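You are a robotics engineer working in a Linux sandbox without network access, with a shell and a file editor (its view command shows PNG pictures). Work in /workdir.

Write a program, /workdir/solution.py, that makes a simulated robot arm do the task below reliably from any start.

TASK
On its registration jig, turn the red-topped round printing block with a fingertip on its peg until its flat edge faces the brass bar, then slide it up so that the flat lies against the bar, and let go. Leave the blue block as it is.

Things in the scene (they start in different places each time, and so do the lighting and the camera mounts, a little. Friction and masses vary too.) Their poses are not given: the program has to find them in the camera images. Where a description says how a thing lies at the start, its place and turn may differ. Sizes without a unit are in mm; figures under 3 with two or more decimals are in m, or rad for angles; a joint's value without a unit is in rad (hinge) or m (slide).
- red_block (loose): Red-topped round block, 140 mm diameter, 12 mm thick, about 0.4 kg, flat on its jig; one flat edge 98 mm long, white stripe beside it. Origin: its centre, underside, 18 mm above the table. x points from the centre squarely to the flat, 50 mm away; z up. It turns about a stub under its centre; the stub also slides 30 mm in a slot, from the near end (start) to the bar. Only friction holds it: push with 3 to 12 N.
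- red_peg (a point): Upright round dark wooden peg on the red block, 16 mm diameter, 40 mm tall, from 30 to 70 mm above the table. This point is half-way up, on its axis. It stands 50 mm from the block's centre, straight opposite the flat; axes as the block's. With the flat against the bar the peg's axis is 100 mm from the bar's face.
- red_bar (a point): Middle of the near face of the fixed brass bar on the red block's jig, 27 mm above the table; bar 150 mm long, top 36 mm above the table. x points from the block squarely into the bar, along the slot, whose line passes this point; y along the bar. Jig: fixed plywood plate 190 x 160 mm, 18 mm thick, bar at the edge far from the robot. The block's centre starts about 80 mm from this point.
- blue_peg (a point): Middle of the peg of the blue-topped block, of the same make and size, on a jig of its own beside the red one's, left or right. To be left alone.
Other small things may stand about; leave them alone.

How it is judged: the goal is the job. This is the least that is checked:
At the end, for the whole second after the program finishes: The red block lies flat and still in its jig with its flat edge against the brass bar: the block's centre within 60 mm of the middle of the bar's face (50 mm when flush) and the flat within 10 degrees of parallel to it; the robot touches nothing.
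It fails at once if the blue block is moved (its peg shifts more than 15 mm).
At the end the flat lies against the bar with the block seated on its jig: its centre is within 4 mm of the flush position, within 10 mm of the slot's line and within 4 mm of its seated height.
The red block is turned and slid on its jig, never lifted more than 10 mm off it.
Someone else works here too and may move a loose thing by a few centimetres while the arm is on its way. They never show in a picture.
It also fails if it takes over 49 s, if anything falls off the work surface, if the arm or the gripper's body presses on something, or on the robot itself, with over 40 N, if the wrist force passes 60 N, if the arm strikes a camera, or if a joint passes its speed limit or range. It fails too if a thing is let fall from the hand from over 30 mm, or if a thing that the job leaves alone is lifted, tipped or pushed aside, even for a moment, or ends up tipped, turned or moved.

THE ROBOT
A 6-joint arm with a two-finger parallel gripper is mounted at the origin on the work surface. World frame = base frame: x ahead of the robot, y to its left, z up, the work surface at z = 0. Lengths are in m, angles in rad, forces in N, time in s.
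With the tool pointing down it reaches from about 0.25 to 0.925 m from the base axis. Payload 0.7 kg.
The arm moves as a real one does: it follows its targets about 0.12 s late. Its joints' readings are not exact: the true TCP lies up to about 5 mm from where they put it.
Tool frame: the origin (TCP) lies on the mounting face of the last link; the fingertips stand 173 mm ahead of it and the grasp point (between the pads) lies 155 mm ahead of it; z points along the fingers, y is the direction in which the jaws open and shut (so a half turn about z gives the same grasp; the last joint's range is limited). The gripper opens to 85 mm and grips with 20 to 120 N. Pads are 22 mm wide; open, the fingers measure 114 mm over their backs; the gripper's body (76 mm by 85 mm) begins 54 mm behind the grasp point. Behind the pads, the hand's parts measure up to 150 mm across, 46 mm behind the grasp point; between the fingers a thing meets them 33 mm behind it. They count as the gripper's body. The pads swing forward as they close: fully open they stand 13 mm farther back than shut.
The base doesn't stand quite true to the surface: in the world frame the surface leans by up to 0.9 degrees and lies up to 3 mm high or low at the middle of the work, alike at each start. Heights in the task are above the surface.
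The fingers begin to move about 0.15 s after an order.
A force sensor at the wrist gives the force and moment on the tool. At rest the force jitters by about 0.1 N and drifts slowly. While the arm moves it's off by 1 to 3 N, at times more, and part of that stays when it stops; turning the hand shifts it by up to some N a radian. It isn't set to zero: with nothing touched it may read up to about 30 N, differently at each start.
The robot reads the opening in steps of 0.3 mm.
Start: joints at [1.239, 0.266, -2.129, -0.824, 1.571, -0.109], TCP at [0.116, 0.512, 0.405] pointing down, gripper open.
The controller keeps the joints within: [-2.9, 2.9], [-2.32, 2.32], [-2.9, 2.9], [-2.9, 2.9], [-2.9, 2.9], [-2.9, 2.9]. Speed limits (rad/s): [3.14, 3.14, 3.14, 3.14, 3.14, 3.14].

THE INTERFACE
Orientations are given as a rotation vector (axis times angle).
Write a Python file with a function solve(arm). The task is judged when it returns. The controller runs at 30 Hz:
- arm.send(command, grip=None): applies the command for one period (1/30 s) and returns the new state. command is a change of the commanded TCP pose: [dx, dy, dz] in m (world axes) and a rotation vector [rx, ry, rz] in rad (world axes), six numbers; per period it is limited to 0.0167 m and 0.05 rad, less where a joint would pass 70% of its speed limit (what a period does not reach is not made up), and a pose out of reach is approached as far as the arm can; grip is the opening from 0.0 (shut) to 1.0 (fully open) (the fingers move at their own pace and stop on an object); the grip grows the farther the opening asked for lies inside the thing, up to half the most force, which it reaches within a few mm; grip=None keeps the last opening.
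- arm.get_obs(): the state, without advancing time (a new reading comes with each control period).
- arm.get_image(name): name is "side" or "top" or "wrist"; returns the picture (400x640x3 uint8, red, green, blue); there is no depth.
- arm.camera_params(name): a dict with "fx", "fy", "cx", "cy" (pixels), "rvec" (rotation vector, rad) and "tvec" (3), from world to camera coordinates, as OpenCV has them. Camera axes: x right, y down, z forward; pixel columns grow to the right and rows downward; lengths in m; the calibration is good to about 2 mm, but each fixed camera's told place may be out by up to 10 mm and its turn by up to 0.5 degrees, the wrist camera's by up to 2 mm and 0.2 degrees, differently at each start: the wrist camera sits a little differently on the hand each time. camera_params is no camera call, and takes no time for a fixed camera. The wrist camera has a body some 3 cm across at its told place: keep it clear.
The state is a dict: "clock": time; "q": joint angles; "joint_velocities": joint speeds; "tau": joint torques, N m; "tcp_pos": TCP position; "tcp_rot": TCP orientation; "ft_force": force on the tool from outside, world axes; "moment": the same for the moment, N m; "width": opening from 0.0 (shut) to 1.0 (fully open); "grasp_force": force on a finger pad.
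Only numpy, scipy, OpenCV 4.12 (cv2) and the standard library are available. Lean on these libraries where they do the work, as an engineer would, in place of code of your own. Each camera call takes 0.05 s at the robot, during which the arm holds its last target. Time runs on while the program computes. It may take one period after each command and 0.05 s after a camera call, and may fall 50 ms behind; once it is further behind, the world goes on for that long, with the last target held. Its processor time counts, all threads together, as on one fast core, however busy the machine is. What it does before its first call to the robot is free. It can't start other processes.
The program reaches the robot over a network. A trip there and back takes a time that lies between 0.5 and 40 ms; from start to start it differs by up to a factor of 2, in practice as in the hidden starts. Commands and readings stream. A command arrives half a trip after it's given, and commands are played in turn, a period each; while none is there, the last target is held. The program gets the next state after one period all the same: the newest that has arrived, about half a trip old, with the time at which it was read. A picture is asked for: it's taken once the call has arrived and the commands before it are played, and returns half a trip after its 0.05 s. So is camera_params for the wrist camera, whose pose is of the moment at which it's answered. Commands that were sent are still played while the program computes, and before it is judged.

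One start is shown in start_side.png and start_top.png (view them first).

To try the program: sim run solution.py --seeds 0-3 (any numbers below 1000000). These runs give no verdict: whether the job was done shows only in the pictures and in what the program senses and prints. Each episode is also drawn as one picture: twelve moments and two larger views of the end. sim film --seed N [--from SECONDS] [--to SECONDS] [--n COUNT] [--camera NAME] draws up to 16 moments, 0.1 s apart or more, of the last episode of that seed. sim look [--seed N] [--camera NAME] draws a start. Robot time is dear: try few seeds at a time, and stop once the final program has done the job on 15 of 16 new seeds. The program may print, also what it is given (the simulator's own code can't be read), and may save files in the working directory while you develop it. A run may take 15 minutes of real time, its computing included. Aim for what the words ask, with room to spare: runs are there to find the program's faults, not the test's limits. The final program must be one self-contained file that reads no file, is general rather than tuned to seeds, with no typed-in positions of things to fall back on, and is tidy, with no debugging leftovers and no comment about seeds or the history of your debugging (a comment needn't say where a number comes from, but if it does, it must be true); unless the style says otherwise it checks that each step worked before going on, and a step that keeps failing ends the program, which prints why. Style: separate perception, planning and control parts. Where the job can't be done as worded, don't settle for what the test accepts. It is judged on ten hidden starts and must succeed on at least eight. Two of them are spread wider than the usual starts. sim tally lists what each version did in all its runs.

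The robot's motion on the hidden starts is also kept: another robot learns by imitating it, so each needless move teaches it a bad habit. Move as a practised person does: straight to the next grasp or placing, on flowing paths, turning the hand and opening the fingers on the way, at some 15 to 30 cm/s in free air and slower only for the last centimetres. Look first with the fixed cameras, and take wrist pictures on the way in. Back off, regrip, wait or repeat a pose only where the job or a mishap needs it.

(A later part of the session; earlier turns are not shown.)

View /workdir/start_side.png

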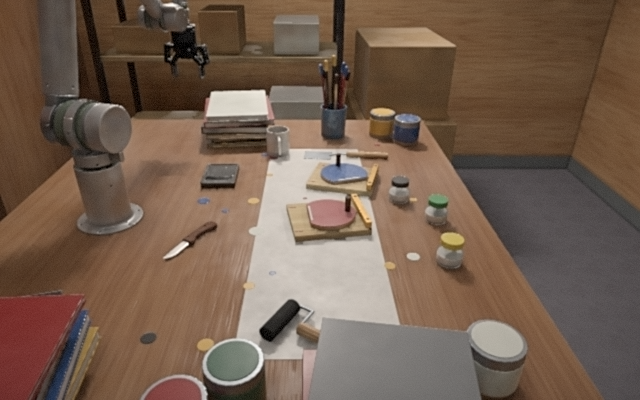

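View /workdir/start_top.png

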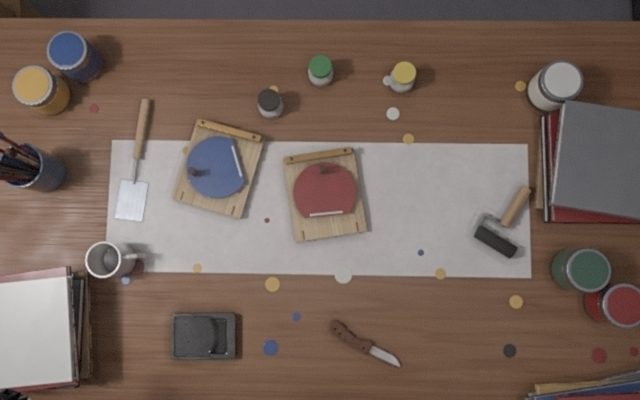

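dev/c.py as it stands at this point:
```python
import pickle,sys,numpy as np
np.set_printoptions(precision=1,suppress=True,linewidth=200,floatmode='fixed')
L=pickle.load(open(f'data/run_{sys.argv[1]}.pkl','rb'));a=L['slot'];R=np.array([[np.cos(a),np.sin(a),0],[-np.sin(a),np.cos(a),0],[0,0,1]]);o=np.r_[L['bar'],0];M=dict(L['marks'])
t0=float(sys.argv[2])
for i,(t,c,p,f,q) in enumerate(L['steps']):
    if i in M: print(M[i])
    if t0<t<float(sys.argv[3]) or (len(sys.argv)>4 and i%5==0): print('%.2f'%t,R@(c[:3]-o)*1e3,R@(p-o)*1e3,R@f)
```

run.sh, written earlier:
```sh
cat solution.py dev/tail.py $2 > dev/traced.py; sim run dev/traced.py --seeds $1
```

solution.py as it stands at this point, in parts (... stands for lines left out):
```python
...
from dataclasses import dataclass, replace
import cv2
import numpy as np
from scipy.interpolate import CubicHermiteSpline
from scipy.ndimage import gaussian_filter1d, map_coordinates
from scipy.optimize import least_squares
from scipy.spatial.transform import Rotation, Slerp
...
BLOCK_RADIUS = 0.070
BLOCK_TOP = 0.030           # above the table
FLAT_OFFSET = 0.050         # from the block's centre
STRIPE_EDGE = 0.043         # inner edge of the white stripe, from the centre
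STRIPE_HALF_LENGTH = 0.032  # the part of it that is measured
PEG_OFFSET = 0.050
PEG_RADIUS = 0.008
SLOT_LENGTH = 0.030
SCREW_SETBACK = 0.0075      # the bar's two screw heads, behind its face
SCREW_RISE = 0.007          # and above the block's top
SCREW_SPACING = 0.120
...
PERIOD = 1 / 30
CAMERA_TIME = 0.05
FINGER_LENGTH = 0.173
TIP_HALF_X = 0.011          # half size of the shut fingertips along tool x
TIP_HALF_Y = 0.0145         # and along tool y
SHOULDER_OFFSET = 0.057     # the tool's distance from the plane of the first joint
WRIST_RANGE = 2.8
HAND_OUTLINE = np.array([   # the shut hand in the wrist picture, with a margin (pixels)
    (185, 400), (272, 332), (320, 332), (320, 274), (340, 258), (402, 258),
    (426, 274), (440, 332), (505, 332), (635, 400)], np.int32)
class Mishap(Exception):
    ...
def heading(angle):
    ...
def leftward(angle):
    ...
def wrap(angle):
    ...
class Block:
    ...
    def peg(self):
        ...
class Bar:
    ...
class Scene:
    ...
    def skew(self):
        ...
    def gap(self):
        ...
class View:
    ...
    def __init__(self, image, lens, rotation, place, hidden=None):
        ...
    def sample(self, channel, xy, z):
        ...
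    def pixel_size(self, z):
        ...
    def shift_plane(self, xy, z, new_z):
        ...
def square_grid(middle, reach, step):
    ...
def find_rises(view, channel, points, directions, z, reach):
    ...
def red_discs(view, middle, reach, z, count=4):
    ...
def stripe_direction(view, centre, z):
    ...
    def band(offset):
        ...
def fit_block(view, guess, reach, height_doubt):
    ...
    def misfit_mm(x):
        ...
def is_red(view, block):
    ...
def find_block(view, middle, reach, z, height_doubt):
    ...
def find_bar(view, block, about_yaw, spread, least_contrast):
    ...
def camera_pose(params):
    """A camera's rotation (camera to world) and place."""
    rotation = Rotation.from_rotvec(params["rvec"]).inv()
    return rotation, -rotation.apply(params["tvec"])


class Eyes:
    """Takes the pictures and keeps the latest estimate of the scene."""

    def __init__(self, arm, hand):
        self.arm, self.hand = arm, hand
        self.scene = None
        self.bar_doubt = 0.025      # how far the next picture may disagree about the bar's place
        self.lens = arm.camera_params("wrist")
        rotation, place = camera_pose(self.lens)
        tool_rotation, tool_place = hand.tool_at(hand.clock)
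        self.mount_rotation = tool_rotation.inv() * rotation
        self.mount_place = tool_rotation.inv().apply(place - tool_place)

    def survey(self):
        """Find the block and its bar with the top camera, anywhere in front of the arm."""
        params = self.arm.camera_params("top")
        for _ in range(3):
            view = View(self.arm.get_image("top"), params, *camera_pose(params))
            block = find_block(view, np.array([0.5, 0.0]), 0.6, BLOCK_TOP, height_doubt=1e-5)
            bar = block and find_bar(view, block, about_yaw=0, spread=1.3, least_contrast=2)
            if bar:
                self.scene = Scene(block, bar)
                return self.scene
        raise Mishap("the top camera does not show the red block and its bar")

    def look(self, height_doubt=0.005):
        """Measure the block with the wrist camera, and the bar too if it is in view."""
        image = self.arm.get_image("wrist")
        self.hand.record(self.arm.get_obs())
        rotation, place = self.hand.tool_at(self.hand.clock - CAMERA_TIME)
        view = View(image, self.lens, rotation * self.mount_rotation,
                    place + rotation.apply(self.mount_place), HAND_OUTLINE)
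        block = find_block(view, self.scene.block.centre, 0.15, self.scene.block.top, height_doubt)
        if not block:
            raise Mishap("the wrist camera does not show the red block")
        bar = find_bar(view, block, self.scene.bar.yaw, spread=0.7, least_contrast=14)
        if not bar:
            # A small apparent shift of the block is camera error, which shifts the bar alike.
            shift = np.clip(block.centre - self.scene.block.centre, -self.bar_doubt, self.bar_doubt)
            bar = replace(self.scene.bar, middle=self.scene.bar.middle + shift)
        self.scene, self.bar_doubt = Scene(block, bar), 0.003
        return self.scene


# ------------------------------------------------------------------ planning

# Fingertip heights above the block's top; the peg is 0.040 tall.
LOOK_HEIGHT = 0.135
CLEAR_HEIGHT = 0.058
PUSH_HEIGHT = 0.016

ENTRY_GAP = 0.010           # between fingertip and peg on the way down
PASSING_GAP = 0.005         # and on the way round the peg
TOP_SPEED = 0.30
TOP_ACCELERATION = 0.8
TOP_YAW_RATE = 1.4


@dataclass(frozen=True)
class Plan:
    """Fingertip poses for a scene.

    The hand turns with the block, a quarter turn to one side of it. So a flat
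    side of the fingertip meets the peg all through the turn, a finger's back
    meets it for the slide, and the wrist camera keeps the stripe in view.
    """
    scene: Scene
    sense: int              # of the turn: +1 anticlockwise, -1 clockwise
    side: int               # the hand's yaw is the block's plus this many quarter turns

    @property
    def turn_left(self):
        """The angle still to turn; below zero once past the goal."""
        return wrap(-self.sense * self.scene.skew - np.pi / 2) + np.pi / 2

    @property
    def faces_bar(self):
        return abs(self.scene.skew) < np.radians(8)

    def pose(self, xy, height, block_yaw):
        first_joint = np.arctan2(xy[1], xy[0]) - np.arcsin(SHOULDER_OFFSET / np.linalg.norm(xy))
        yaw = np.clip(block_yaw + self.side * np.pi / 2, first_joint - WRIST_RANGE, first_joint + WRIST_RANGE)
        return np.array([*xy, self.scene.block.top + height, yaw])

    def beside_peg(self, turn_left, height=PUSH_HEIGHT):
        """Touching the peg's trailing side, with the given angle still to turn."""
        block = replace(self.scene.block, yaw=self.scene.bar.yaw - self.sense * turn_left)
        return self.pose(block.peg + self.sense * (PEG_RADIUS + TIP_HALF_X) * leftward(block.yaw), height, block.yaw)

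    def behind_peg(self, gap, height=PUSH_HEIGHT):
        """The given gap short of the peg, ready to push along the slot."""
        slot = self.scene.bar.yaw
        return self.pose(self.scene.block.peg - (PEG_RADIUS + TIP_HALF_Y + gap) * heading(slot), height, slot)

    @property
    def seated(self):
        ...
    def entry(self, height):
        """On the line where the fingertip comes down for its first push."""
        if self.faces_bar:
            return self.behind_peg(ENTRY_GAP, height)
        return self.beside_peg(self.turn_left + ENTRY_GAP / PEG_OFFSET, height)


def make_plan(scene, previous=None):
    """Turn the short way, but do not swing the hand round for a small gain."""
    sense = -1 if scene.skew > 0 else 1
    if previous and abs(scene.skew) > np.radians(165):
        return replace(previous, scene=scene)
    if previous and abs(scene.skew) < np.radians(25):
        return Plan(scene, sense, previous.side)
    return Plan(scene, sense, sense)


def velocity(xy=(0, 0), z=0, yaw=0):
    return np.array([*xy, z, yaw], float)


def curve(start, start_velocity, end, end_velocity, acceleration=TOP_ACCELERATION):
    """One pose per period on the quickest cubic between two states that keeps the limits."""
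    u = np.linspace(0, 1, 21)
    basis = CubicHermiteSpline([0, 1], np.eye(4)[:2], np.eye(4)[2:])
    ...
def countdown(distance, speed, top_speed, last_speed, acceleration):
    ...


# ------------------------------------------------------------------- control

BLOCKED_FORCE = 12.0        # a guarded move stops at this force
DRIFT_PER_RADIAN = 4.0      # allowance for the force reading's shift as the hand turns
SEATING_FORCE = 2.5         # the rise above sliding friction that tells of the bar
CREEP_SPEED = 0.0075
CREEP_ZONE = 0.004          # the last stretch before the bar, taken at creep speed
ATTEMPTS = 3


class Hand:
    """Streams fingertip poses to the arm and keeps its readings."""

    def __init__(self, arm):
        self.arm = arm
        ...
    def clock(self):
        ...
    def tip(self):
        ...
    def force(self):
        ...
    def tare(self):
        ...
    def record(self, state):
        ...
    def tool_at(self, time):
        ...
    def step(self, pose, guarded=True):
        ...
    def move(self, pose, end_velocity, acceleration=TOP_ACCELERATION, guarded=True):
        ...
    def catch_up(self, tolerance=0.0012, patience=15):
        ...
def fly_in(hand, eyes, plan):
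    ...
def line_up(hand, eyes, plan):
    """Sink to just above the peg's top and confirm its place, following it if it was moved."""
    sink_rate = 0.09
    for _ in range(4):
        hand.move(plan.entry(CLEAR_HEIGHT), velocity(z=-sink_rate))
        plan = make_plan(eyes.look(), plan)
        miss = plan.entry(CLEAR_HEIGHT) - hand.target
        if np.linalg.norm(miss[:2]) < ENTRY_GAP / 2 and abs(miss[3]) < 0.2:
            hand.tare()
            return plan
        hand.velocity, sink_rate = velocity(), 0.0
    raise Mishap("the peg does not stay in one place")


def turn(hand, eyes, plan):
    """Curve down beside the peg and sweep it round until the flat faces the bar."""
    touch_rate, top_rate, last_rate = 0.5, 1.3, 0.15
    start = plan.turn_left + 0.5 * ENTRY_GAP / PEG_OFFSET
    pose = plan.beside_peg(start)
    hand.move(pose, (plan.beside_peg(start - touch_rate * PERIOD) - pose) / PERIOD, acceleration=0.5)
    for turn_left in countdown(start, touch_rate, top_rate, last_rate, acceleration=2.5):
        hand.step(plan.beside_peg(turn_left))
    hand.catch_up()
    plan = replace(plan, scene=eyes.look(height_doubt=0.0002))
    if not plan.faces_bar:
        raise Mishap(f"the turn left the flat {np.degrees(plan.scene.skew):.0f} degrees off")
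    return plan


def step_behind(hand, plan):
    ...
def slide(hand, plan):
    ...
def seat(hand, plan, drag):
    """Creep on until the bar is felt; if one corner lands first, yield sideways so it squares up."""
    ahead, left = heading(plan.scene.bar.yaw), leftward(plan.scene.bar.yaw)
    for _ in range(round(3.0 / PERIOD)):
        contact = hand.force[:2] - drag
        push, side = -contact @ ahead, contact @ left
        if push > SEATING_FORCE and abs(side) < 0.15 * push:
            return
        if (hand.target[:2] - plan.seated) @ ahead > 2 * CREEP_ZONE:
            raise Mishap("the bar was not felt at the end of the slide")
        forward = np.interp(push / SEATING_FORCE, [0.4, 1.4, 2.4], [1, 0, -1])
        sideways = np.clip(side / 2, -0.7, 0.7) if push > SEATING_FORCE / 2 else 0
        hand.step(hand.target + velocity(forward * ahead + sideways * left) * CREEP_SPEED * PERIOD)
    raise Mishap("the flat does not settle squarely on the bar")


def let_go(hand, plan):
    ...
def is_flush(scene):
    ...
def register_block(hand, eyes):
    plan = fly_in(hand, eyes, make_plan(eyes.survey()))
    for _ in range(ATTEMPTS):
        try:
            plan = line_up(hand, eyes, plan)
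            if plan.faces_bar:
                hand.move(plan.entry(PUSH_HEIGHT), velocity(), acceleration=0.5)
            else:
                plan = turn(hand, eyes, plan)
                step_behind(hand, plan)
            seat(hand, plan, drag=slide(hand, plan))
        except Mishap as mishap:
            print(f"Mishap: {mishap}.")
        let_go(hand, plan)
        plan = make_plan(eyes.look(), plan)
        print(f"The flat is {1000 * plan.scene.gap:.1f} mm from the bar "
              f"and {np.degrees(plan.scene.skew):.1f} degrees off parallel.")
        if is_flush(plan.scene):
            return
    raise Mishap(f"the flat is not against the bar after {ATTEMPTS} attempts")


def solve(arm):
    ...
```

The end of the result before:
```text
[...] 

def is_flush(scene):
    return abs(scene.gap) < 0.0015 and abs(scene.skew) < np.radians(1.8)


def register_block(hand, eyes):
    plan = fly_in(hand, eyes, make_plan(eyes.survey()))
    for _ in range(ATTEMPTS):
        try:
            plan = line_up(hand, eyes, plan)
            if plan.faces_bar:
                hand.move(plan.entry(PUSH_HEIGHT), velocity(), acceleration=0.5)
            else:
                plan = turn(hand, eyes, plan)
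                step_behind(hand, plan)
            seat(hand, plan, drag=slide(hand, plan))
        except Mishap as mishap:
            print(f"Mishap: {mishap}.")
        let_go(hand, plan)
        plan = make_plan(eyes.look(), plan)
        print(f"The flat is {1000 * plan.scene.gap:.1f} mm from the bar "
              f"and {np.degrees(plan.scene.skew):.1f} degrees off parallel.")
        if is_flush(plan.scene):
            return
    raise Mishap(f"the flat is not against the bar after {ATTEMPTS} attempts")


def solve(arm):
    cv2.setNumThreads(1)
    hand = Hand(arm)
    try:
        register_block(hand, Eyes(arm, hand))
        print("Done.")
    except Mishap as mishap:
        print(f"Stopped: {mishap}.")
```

```bash
cd /workdir; python3 - <<'E'
s=open('solution.py').read()
def rep(a,b):
    global s
    assert s.count(a)==1,a
    s=s.replace(a,b)
def between(a,b,new):
    global s
    i=s.index(a);j=s.index(b,i);s=s[:i]+new+s[j:]
s=s.replace('turn_left','to_turn')
between("    def beside_peg","    def behind_peg",'''    def pivot(self, to_turn):
        """The block's centre with the given angle still to turn.

        While the push runs along the slot, it draws the stub back to the near end.
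        """
        slack = SLOT_LENGTH - self.scene.gap
        if slack < 0.003 or self.to_turn < np.radians(60):
            return self.scene.block.centre
        onset = min(self.to_turn, np.radians(120))
        drawn = slack * np.clip((onset - to_turn) / np.radians(40), 0, 1)
        return self.scene.block.centre - drawn * heading(self.scene.bar.yaw)

    def beside_peg(self, to_turn, height=PUSH_HEIGHT):
        """Touching the peg's trailing side, with the given angle still to turn."""
        yaw = self.scene.bar.yaw - self.sense * to_turn
        peg = self.pivot(to_turn) - PEG_OFFSET * heading(yaw)
        return self.pose(peg + self.sense * (PEG_RADIUS + TIP_HALF_X) * leftward(yaw), height, yaw)

''')
rep("        self.scene = None\n","        self.scene = None\n        self.seen_at = -np.inf      # when the wrist camera last found the block\n")
rep("self.scene, self.bar_doubt = Scene(block, bar), 0.003","self.scene, self.seen_at, self.bar_doubt = Scene(block, bar), self.hand.clock, 0.003")
rep('''        plan = make_plan(eyes.look(), plan)
        miss =''','''        try:
            plan = make_plan(eyes.look(), plan)
        except Mishap as mishap:
            if hand.clock - eyes.seen_at > 1.2:
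                raise
            print(f"Going by the picture just before: {mishap}.")
        miss =''')
open('solution.py','w').write(s)
E
for s in $(seq 500 539); do sim look --seed $s --camera top; done | awk '{print $2}' > data/looks.txt
cat > dev/i.py <<'E'
import sys;sys.path.insert(0,'.')
from solution import *
import pickle
p=pickle.load(open('data/start_74052482.pkl','rb'))['top'][1];T=[]
for f in open('data/looks.txt').read().split():
    im=cv2.imread(f);v=View(im[...,::-1],p,*camera_pose(p));b=None
    for z in (.03,.0,.06,-.03):
        b=b or find_block(v,np.array([.5,0]),.6,z,1e-5)
    r=b and find_bar(v,b,0,1.3,2)
    if not r: print(f,'FAIL',b);continue
    s=Scene(b,r);print(f[-7:-4],b.centre.round(2),'z %.2f bar %.0f skew %.0f gap %.1f'%(b.top,np.degrees(r.yaw),np.degrees(s.skew),s.gap*1e3))
    g=square_grid(0,.13,.0015);xy=b.centre-g[...,:1]*heading(r.yaw)-g[...,1:]*leftward(r.yaw)
    t=np.dstack([v.sample(im[...,c].copy(),xy,b.top)[0] for c in range(3)]);m=t.shape[0]//2
    cv2.line(t,(m,m),(int(m-28*np.sin(s.skew)),int(m-28*np.cos(s.skew))),(0,255,0));T.append(t)
T+=[T[0]*0]*(-len(T)%8);cv2.imwrite('m.png',np.vstack([np.hstack(T[i:i+8]) for i in range(0,len(T),8)]))
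E
python3 dev/i.py
```

View /workdir/m.png

```text
k_8 [0.58 0.22] z 0.03 bar -0 skew 136 gap 28.8
k_9 [ 0.46 -0.09] z 0.03 bar -10 skew -151 gap 28.7
_10 [0.48 0.11] z 0.03 bar 19 skew -35 gap 29.2
_11 [0.51 0.19] z 0.03 bar 16 skew -81 gap 29.6
_12 [ 0.46 -0.17] z 0.03 bar -4 skew -29 gap 28.9
_13 [0.47 0.13] z 0.03 bar -23 skew -39 gap 30.4
_14 [0.55 0.08] z 0.03 bar -9 skew 34 gap 29.9
_15 [ 0.57 -0.22] z 0.03 bar -1 skew 13 gap 30.5
_16 [ 0.45 -0.1 ] z 0.03 bar -14 skew -151 gap 28.7
_17 [ 0.52 -0.17] z 0.03 bar 11 skew -141 gap 29.4
_18 [ 0.52 -0.18] z 0.03 bar 16 skew -104 gap 29.7
_19 [ 0.52 -0.08] z 0.03 bar 15 skew -171 gap 27.2
_20 [0.6  0.07] z 0.03 bar -14 skew -136 gap 29.7
_21 [ 0.61 -0.07] z 0.03 bar -5 skew -53 gap 31.1
_22 [0.58 0.2 ] z 0.03 bar 1 skew -20 gap 29.1
_23 [ 0.54 -0.2 ] z 0.03 bar -1 skew -63 gap 30.4
_24 [ 0.56 -0.12] z 0.03 bar -7 skew 164 gap 27.1
_25 [ 0.53 -0.24] z 0.03 bar 7 skew -51 gap 29.9
_26 [0.41 0.26] z 0.03 bar -22 skew -8 gap 28.9
_27 [0.52 0.07] z 0.03 bar -1 skew -83 gap 30.8
_28 [ 0.63 -0.21] z 0.03 bar 5 skew -101 gap 30.5
_29 [0.53 0.05] z 0.03 bar -13 skew 162 gap 29.0
_30 [ 0.61 -0.08] z 0.03 bar -12 skew 167 gap 28.0
_31 [0.49 0.25] z 0.03 bar 2 skew -94 gap 28.5
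_32 [0.5  0.16] z 0.03 bar -14 skew -85 gap 28.9
_33 [0.5  0.22] z 0.03 bar 21 skew 21 gap 31.4
_34 [0.57 0.19] z 0.03 bar -19 skew -86 gap 30.0
_35 [0.61 0.06] z 0.03 bar -6 skew 34 gap 29.0
_36 [0.52 0.19] z 0.03 bar 8 skew -125 gap 28.7
_37 [ 0.54 -0.16] z 0.03 bar -20 skew -134 gap 32.4
_38 [ 0.51 -0.08] z 0.03 bar 2 skew -144 gap 26.5
_39 [0.47 0.22] z 0.03 bar 13 skew 166 gap 26.1
_40 [0.59 0.19] z 0.03 bar -5 skew -10 gap 31.0
_41 [0.46 0.05] z 0.03 bar -9 skew 149 gap 26.8
_42 [ 0.52 -0.15] z 0.03 bar 17 skew -154 gap 30.2
_43 [0.48 0.21] z 0.03 bar -14 skew -133 gap 29.1
_44 [ 0.51 -0.04] z 0.03 bar -8 skew -177 gap 29.3
_45 [ 0.56 -0.07] z 0.03 bar 11 skew -75 gap 30.2
_46 [0.41 0.22] z 0.03 bar 21 skew -61 gap 30.4
_47 [ 0.56 -0.12] z 0.03 bar -18 skew 144 gap 27.4
```

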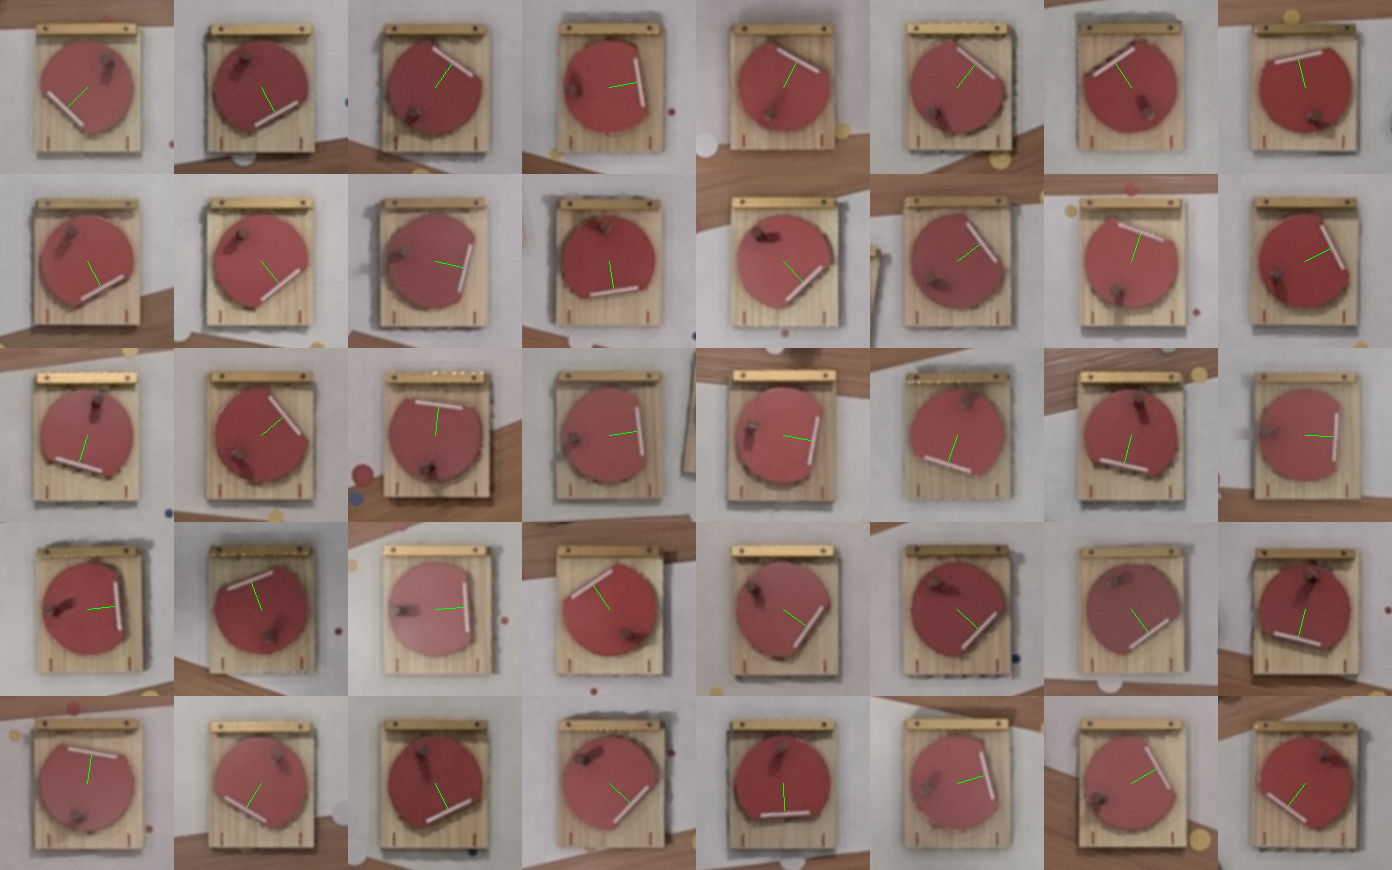

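```bash
cd /workdir; python3 - <<'E'
s=open('solution.py').read()
def rep(a,b):
    global s
    assert s.count(a)==1,a
    s=s.replace(a,b)
def between(a,b,new):
    global s
    i=s.index(a);j=s.index(b,i);s=s[:i]+new+s[j:]
rep('''    @property
    def faces_bar(self):
        return abs(self.scene.skew) < np.radians(8)

''','')
rep("this many quarter turns\n","this many quarter turns\n    needs_turn: bool\n")
between("        if self.faces_bar:","\n\ndef make_plan",'''        if self.needs_turn:
            return self.beside_peg(self.to_turn + ENTRY_GAP / PEG_OFFSET, height)
        return self.behind_peg(ENTRY_GAP, height)
''')
between("def make_plan","def velocity",'''def make_plan(scene, previous=None):
    """Turn the short way, but keep to the previous plan where the choice is close."""
    skew = np.degrees(abs(scene.skew))
    sense = -1 if scene.skew > 0 else 1
    if not previous:
        return Plan(scene, sense, sense, needs_turn=skew > 4)
    if skew > 165:
        sense = previous.side
    side = previous.side if skew < 25 else sense
    return Plan(scene, sense, side, needs_turn=skew > (2.5 if previous.needs_turn else 5.5))


''')
rep("    if not plan.faces_bar:\n","    if abs(plan.scene.skew) > STEERABLE_SKEW:\n")
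between("            if plan.faces_bar:","            seat(",'''            if plan.needs_turn:
                plan = turn(hand, eyes, plan)
                step_behind(hand, plan)
            else:
                hand.move(plan.entry(PUSH_HEIGHT), velocity(), acceleration=0.5)
''')
rep("ATTEMPTS = 3\n","STEERABLE_SKEW = 0.14       # what the turn may leave for the slide to correct\nATTEMPTS = 3\n")
rep("slack < 0.003","slack < 0.005")
assert 'faces_bar' not in s
open('solution.py','w').write(s)
E
cat > dev/f_move.py <<'E'

# fault: after the first wrist picture the block is really slid and turned; the program keeps its stale plan
_f=fly_in
def fly_in(h,e,p):
    p=_f(h,e,p);z=velocity();home=h.target.copy();a=heading(p.scene.bar.yaw)
    def at(gap,hh):
        q=p.behind_peg(gap,hh);q[3]=p.scene.bar.yaw-p.side*np.pi/2;return q
    h.move(at(.008,.06),z);h.tare();h.move(at(.008,.016),z,.4);q=at(0,.016);h.move(q,z,.1)
    h.move(q+velocity(.007*a-p.sense*.007*leftward(p.scene.bar.yaw)),z,.05);h.catch_up(.0005)
    h.move(h.target-velocity(.008*a),z);h.move(h.target+velocity(z=.05),z);h.move(home,z)
    return p
E
cat > dev/f_over.py <<'E'

# fault: the first turn runs 16 degrees past the goal; the first wrist estimate is 35 degrees stale
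_t=turn;_n=[0];_f=fly_in
def turn(h,e,p):
    _n[0]+=1
    if _n[0]==1: p=replace(p,scene=Scene(p.scene.block,Bar(p.scene.block.centre+.08*heading(p.scene.bar.yaw+p.sense*.28),p.scene.bar.yaw+p.sense*.28)))
    return _t(h,e,p)
def fly_in(h,e,p):
    p=_f(h,e,p);return replace(p,scene=Scene(replace(p.scene.block,yaw=p.scene.block.yaw+p.sense*.6),p.scene.bar))
E
sh dev/run.sh 518; sh dev/run.sh 4 dev/f_move.py; sh dev/run.sh 503 dev/f_over.py
```

```text
seed 518: ran (8.63 s)
  peaks (forces smoothed over 0.04 s; joint_speed as a share of its limit): {'wrist_N': 5.98, 'joint_speed': 0.23}
  printed:
     0.00 survey c=[412.  276.1] top=30.0 yaw=-29.3 bar=-21.59 skew=-7.73 gap=29.4 lat=0.0
     1.65 look c=[407.9 269.1] top=33.0 yaw=-28.9 bar=-21.10 skew=-7.84 gap=28.3 lat=0.6
     2.22 look c=[407.8 269.5] top=31.5 yaw=-28.9 bar=-21.24 skew=-7.66 gap=28.0 lat=0.4
     3.38 look c=[407.5 269.7] top=31.7 yaw=-20.9 bar=-21.24(old) skew=0.38 gap=28.0 lat=0.4
     7.33 look c=[434.9 258. ] top=32.5 yaw=-21.2 bar=-21.04 skew=-0.14 gap=-0.4 lat=0.1
    The flat is -0.4 mm from the bar and -0.1 degrees off parallel.
    Done.
    fly_in@0.1:2.1N line_up@1.7:1.3N turn@2.2:2.1N step_behind@3.4:1.4N slide@4.3:1.3N seat@5.3:4.6N let_go@6.2:6.2N q6max 0.67
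    log 12674
seed 518 drawn, picture: /workdir/pics/film_16_518.png
1 run
seed 4: ran (18.22 s, 0.05 s of it while the program computed)
  peaks (forces smoothed over 0.04 s; joint_speed as a share of its limit): {'wrist_N': 9.81, 'joint_speed': 0.42}
  printed:
     0.00 survey c=[495.  265.8] top=30.0 yaw=-158.7 bar=5.78 skew=-164.46 gap=26.4 lat=0.4
     3.14 look c=[499.1 265.4] top=29.0 yaw=-158.0 bar=6.56 skew=-164.58 gap=28.4 lat=0.1
     8.90 look c=[502.6 265.6] top=29.7 yaw=-164.0 bar=6.56(old) skew=-170.56 gap=27.8 lat=0.0
     9.20 look c=[502.7 265.7] top=29.5 yaw=-164.3 bar=6.56(old) skew=-170.82 gap=27.8 lat=0.0
    12.83 look c=[498.2 268. ] top=29.5 yaw=8.2 bar=6.56(old) skew=1.62 gap=29.3 lat=0.2
    16.93 look c=[529.6 270.4] top=29.4 yaw=6.8 bar=6.82 skew=-0.07 gap=0.0 lat=-0.1
    The flat is 0.0 mm from the bar and -0.1 degrees off parallel.
    Done.
    fly_in@0.1:4.9N line_up@8.2:1.5N turn@9.2:4.2N step_behind@12.9:4.3N slide@13.8:2.1N seat@14.8:7.9N let_go@15.8:10.1N q6max 1.86
    log 11067
seed 4 drawn, picture: /workdir/pics/film_17_4.png
1 run
seed 503: ran (16.37 s, 0.06 s of it while the program computed)
  peaks (forces smoothed over 0.04 s; joint_speed as a share of its limit): {'wrist_N': 11.9, 'joint_speed': 0.44}
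  printed:
     0.00 survey c=[501.6 208. ] top=30.0 yaw=-65.2 bar=15.20 skew=-80.40 gap=28.8 lat=1.2
     2.29 look c=[511.3 208. ] top=31.4 yaw=-64.7 bar=15.47 skew=-80.21 gap=29.3 lat=-0.2
     3.02 look c=[511.1 210.1] top=30.8 yaw=-64.2 bar=15.47(old) skew=-79.65 gap=29.3 lat=-0.2
     3.71 look c=[510.7 209.5] top=32.1 yaw=-65.1 bar=15.13 skew=-80.24 gap=29.1 lat=-1.0
     6.31 look c=[507.6 211.7] top=31.6 yaw=33.0 bar=15.13(old) skew=17.92 gap=29.2 lat=-1.0
    Mishap: the turn left the flat 18 degrees off.
     7.44 look c=[508.4 210.9] top=32.0 yaw=33.4 bar=15.99 skew=17.44 gap=31.2 lat=-0.0
    The flat is 31.2 mm from the bar and 17.4 degrees off parallel.
     8.28 look c=[508.1 210.9] top=28.3 yaw=33.7 bar=15.99(old) skew=17.74 gap=31.2 lat=-0.0
     9.94 look c=[508.4 212.4] top=30.3 yaw=17.8 bar=15.99(old) skew=1.83 gap=31.2 lat=-0.0
    15.01 look c=[538.8 219.9] top=31.9 yaw=15.7 bar=15.83 skew=-0.12 gap=-0.2 lat=0.7
    The flat is -0.2 mm from the bar and -0.1 degrees off parallel.
    Done.
    fly_in@0.1:2.4N line_up@2.3:2.7N turn@3.7:3.5N let_go@6.3:2.1N line_up@7.5:1.4N turn@8.3:2.4N step_behind@10.0:1.2N slide@10.9:2.0N seat@11.9:11.8N let_go@13.9:9.8N q6max 2.15
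    log 11669
seed 503 drawn, picture: /workdir/pics/film_18_503.png
1 run
```

```bash
cd /workdir; python3 dev/c.py 11669 10.9 14.1 | grep '^1' | awk 'NR%2==0'
```

View /workdir/pics/film_16_518.png

```text
10.94 [-155.9   -0.0   46.3] [-160.4   -0.6   46.8] [-0.2  0.4  0.1]
11.01 [-153.6   -0.0   46.3] [-159.2   -0.1   46.5] [-0.3  0.1 -0.1]
11.07 [-150.9   -0.0   46.3] [-156.7   -0.1   46.7] [ 0.1 -0.1 -0.1]
11.14 [-148.3   -0.0   46.3] [-154.0   -0.0   46.8] [-0.3  0.0 -0.9]
11.21 [-145.6    0.5   46.3] [-151.2    0.0   46.9] [-0.1  0.2 -1.3]
11.28 [-143.0    1.5   46.3] [-148.3    0.1   47.2] [-0.4 -0.4 -1.0]
11.34 [-140.3    1.6   46.3] [-145.4    0.6   47.5] [-0.9  0.0 -0.6]
11.41 [-137.6    1.7   46.3] [-142.5    1.3   47.8] [-1.1 -0.4 -0.5]
11.47 [-135.0    1.7   46.3] [-139.8    1.6   48.1] [-1.1 -0.4 -1.4]
11.54 [-132.5    1.7   46.3] [-137.0    1.7   48.4] [-0.6 -0.2 -1.3]
11.61 [-130.5    1.7   46.3] [-134.4    1.7   48.7] [-0.8 -0.6 -1.2]
11.68 [-129.0    1.7   46.3] [-132.1    1.8   48.6] [-1.3 -0.7  1.0]
11.74 [-127.8    1.7   46.3] [-130.1    1.8   48.4] [-1.1 -0.2  1.0]
11.81 [-127.0    1.7   46.3] [-128.6    1.8   48.0] [-1.2 -0.2  1.4]
11.88 [-126.5    1.7   46.3] [-127.6    1.9   47.6] [-1.3 -0.0  1.4]
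11.94 [-126.2    1.7   46.3] [-126.9    1.9   47.3] [-1.2  0.1  1.6]
12.01 [-125.7    1.7   46.3] [-126.5    1.9   47.1] [-1.5  0.0  1.5]
12.07 [-125.2    1.7   46.3] [-126.1    1.9   47.0] [-1.4  0.1  1.6]
12.14 [-124.7    1.7   46.3] [-125.6    1.9   46.9] [-1.6  0.2  1.6]
12.21 [-124.2    1.7   46.3] [-125.1    1.9   46.9] [-1.5  0.0  1.7]
12.28 [-123.7    1.7   46.3] [-124.6    1.9   46.9] [-1.4  0.2  1.8]
12.34 [-123.2    1.7   46.3] [-124.1    1.9   46.9] [-1.2  0.2  1.8]
12.41 [-122.7    1.7   46.3] [-123.7    1.9   46.8] [-4.2 -0.8  4.7]
12.47 [-122.8    1.5   46.3] [-123.5    1.9   46.8] [-6.5 -2.0  7.0]
12.54 [-123.2    1.1   46.3] [-123.4    1.9   46.7] [-7.5 -2.4  8.5]
12.61 [-123.7    0.8   46.3] [-123.4    1.9   46.7] [-7.7 -2.4  8.5]
12.68 [-124.2    0.4   46.3] [-123.4    1.9   46.7] [-7.6 -2.3  8.5]
12.74 [-124.7    0.1   46.3] [-123.4    1.9   46.7] [-7.5 -2.4  8.6]
12.81 [-125.2   -0.3   46.3] [-123.4    1.9   46.7] [-7.6 -2.6  8.6]
12.88 [-125.7   -0.6   46.3] [-123.4    1.9   46.7] [-8.0 -2.8  7.9]
12.94 [-126.1   -1.0   46.3] [-123.6    1.9   46.8] [-4.9 -2.8  4.9]
13.01 [-126.0   -1.3   46.3] [-123.8    1.9   46.9] [-2.0 -2.0  1.1]
13.07 [-125.5   -1.3   46.3] [-124.0    1.9   47.0] [-0.1 -0.1 -0.2]
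13.14 [-125.0   -1.3   46.3] [-124.2    1.5   47.0] [ 0.1 -0.1 -0.1]
13.21 [-124.5   -1.3   46.3] [-124.2    0.9   47.0] [-0.2 -0.1 -0.1]
13.28 [-124.0   -1.3   46.3] [-124.1    0.3   47.0] [ 0.1  0.1 -0.3]
13.34 [-123.5   -1.3   46.3] [-124.1   -0.2   47.0] [ 0.0  0.1 -0.3]
13.41 [-123.0   -1.3   46.3] [-124.0   -0.6   47.0] [-0.2  0.4 -0.2]
13.47 [-122.5   -1.3   46.3] [-124.0   -0.8   46.9] [-0.2 -0.2 -0.0]
13.54 [-122.0   -1.3   46.3] [-124.1   -1.0   46.6] [ 0.1 -0.1  0.2]
13.61 [-121.5   -1.3   46.3] [-123.9   -1.2   46.4] [-0.2  0.0 -0.1]
13.68 [-121.0   -1.3   46.3] [-123.2   -1.3   46.4] [-2.3 -0.8  0.3]
13.74 [-120.8   -1.5   46.3] [-122.8   -1.4   46.3] [-6.1 -2.2  3.5]
13.81 [-121.2   -1.8   46.3] [-122.6   -1.5   46.3] [-8.0 -2.6  5.5]
13.88 [-121.6   -2.2   46.3] [-122.5   -1.7   46.3] [-7.8 -0.9  5.4]
13.94 [-124.8   -2.2   46.9] [-122.5   -1.8   46.3] [-8.1  0.8  5.4]
14.01 [-127.8   -2.2   48.8] [-122.6   -1.8   46.3] [-4.9  1.1  4.1]
14.07 [-129.4   -2.2   52.1] [-123.9   -1.9   46.4] [ 0.9  0.1 -0.2]
```

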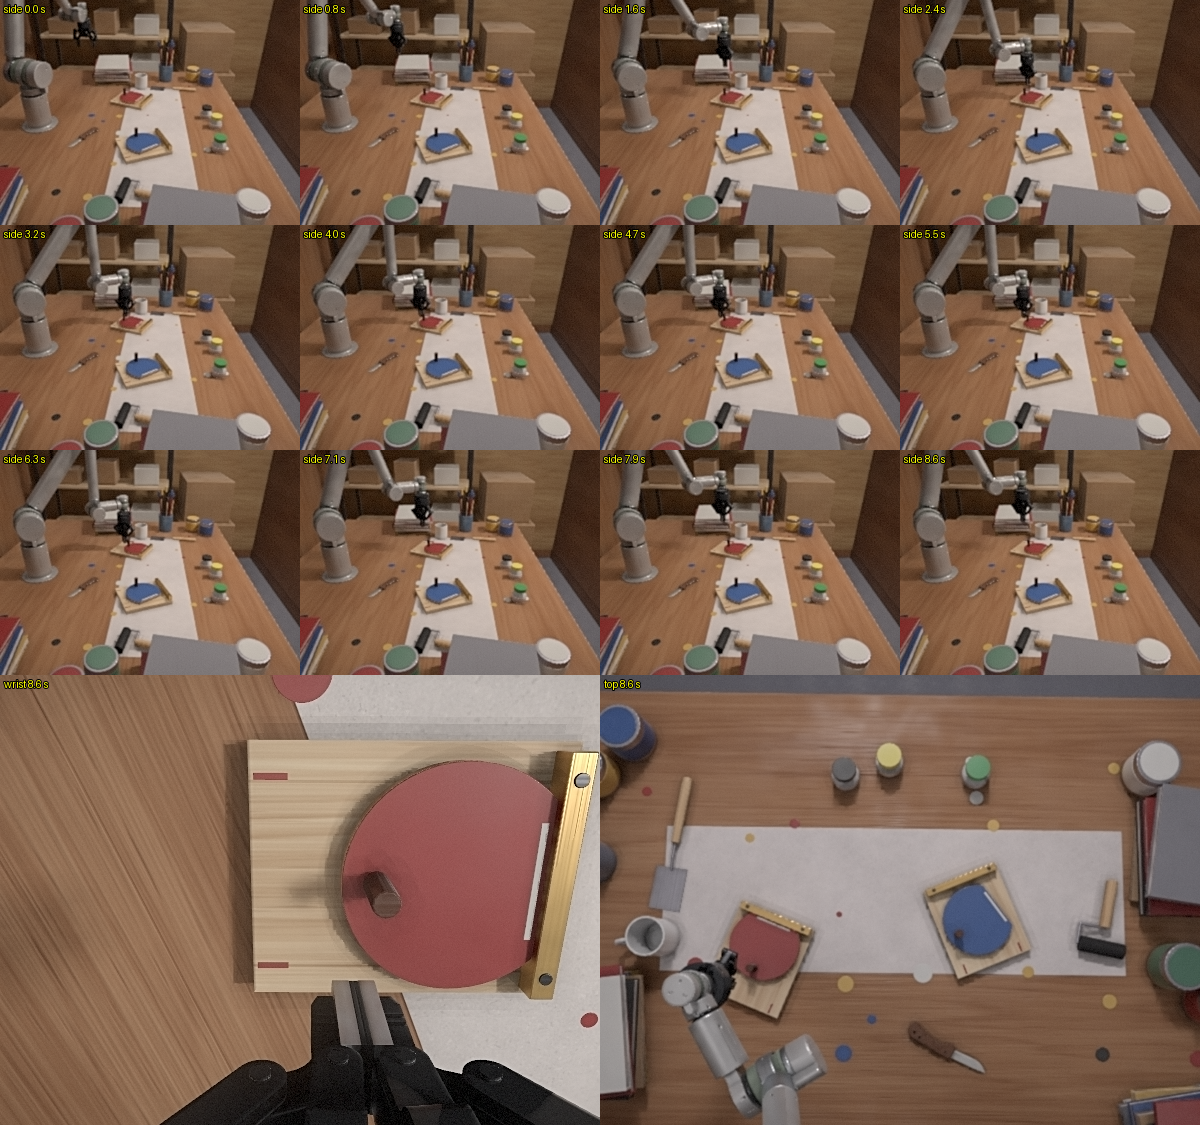

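```bash
cd /workdir; python3 - <<'E'
s=open('solution.py').read()
def rep(a,b):
    global s
    assert s.count(a)==1,a
    s=s.replace(a,b)
rep('''[1, 0, -1])
''','''[1, 0, -1])
        if (hand.target[:2] - hand.tip[:2]) @ ahead < 0:
            forward = max(forward, 0)   # easing off any further would lose the peg
''')
rep("spread=0.7","spread=0.3")
open('solution.py','w').write(s)
E
sim run solution.py --seeds 1000-1005
```

```text
seed 1000: ran (13.97 s, 0.07 s of it while the program computed)
  peaks (forces smoothed over 0.04 s; joint_speed as a share of its limit): {'wrist_N': 7.54, 'joint_speed': 0.43}
  printed:
    The flat is -0.3 mm from the bar and -0.2 degrees off parallel.
    Done.
seed 1001: ran (10.42 s)
  peaks (forces smoothed over 0.04 s; joint_speed as a share of its limit): {'wrist_N': 6.81, 'joint_speed': 0.36}
  printed:
    The flat is -0.0 mm from the bar and -0.2 degrees off parallel.
    Done.
seed 1002: ran (13.6 s)
  peaks (forces smoothed over 0.04 s; joint_speed as a share of its limit): {'wrist_N': 11.13, 'joint_speed': 0.43}
  printed:
    The flat is -0.3 mm from the bar and 0.1 degrees off parallel.
    Done.
seed 1003: ran (12.61 s)
  peaks (forces smoothed over 0.04 s; joint_speed as a share of its limit): {'wrist_N': 12.89, 'joint_speed': 0.44}
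  printed:
    Mishap: the fingertip is blocked.
    The flat is 0.3 mm from the bar and -0.1 degrees off parallel.
    Done.
seed 1004: ran (11.77 s)
  peaks (forces smoothed over 0.04 s; joint_speed as a share of its limit): {'wrist_N': 7.68, 'joint_speed': 0.44}
  printed:
    The flat is -0.2 mm from the bar and -0.1 degrees off parallel.
    Done.
seed 1005: ran (12.5 s)
  peaks (forces smoothed over 0.04 s; joint_speed as a share of its limit): {'wrist_N': 6.73, 'joint_speed': 0.43}
  printed:
    The flat is -0.3 mm from the bar and 0.1 degrees off parallel.
    Done.
seed 1000 drawn, picture: /workdir/pics/film_24_1000.png
seed 1001 drawn, picture: /workdir/pics/film_24_1001.png
seed 1002 drawn, picture: /workdir/pics/film_24_1002.png
seed 1003 drawn, picture: /workdir/pics/film_24_1003.png
seed 1004 drawn, picture: /workdir/pics/film_24_1004.png
seed 1005 drawn, picture: /workdir/pics/film_24_1005.png
6 run
```

```bash
cd /workdir; python3 - <<'E'
s=open('solution.py').read()
def rep(a,b):
    global s
    assert s.count(a)==1,a
    s=s.replace(a,b)
rep('''[0.4, 1.4, 2.4], [1, 0, -1])
        if (hand.target[:2] - hand.tip[:2]) @ ahead < 0:
            forward = max(forward, 0)   # easing off any further would lose the peg
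''','''[0.3, 1.2, 1.7], [1, 0, -3])
        # Easing off to behind where the fingertip is would lose the peg.
        lead = max((hand.target[:2] - hand.tip[:2]) @ ahead, 0)
        forward = max(forward, -lead / (CREEP_SPEED * PERIOD))
''')
rep("CREEP_SPEED = 0.0075","CREEP_SPEED = 0.006")
rep("CREEP_ZONE = 0.004 ","CREEP_ZONE = 0.0035")
rep("round(3.0 / PERIOD)","round(3.5 / PERIOD)")
open('solution.py','w').write(s)
E
sh dev/run.sh 1002-1003
```

```text
seed 1002: ran (14.07 s)
  peaks (forces smoothed over 0.04 s; joint_speed as a share of its limit): {'wrist_N': 8.8, 'joint_speed': 0.43}
  printed:
     0.00 survey c=[548.8 180.6] top=30.0 yaw=159.4 bar=9.85 skew=149.56 gap=28.4 lat=-0.5
     2.85 look c=[544.  191.1] top=31.3 yaw=159.5 bar=9.90 skew=149.57 gap=28.9 lat=-0.4
     3.45 look c=[542.3 193.2] top=30.1 yaw=159.3 bar=9.90(old) skew=149.41 gap=28.9 lat=-0.4
     6.58 look c=[538.7 192.6] top=30.4 yaw=11.7 bar=9.90(old) skew=1.81 gap=29.6 lat=-0.3
    12.77 look c=[569.  196.8] top=32.7 yaw=10.0 bar=9.95 skew=0.07 gap=-0.3 lat=0.5
    The flat is -0.3 mm from the bar and 0.1 degrees off parallel.
    Done.
    fly_in@0.1:2.1N line_up@2.9:1.5N turn@3.5:3.9N step_behind@6.6:3.9N slide@7.6:1.8N seat@8.6:8.9N let_go@11.7:8.1N q6max 1.65
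    log 12654
seed 1003: ran (12.84 s)
  peaks (forces smoothed over 0.04 s; joint_speed as a share of its limit): {'wrist_N': 11.78, 'joint_speed': 0.44}
  printed:
     0.00 survey c=[566.6 275.1] top=30.0 yaw=126.0 bar=-20.44 skew=146.41 gap=29.0 lat=0.0
     2.77 look c=[565.5 272.8] top=29.7 yaw=126.1 bar=-20.33 skew=146.47 gap=29.5 lat=-0.0
     3.33 look c=[564.9 273.7] top=30.5 yaw=126.1 bar=-19.36 skew=145.45 gap=30.5 lat=1.7
     6.68 look c=[562.1 277.2] top=30.5 yaw=-15.0 bar=-19.36(old) skew=4.36 gap=30.7 lat=2.1
    11.54 look c=[591.3 265.6] top=30.0 yaw=-20.1 bar=-19.90 skew=-0.20 gap=0.3 lat=1.0
    The flat is 0.3 mm from the bar and -0.2 degrees off parallel.
    Done.
    fly_in@0.1:1.9N line_up@2.8:1.4N turn@3.4:3.2N step_behind@6.7:1.8N slide@7.7:3.0N seat@8.8:11.1N let_go@10.4:11.4N q6max 2.36
    log 12409
seed 1002 drawn, picture: /workdir/pics/film_26_1002.png
seed 1003 drawn, picture: /workdir/pics/film_26_1003.png
2 run
```

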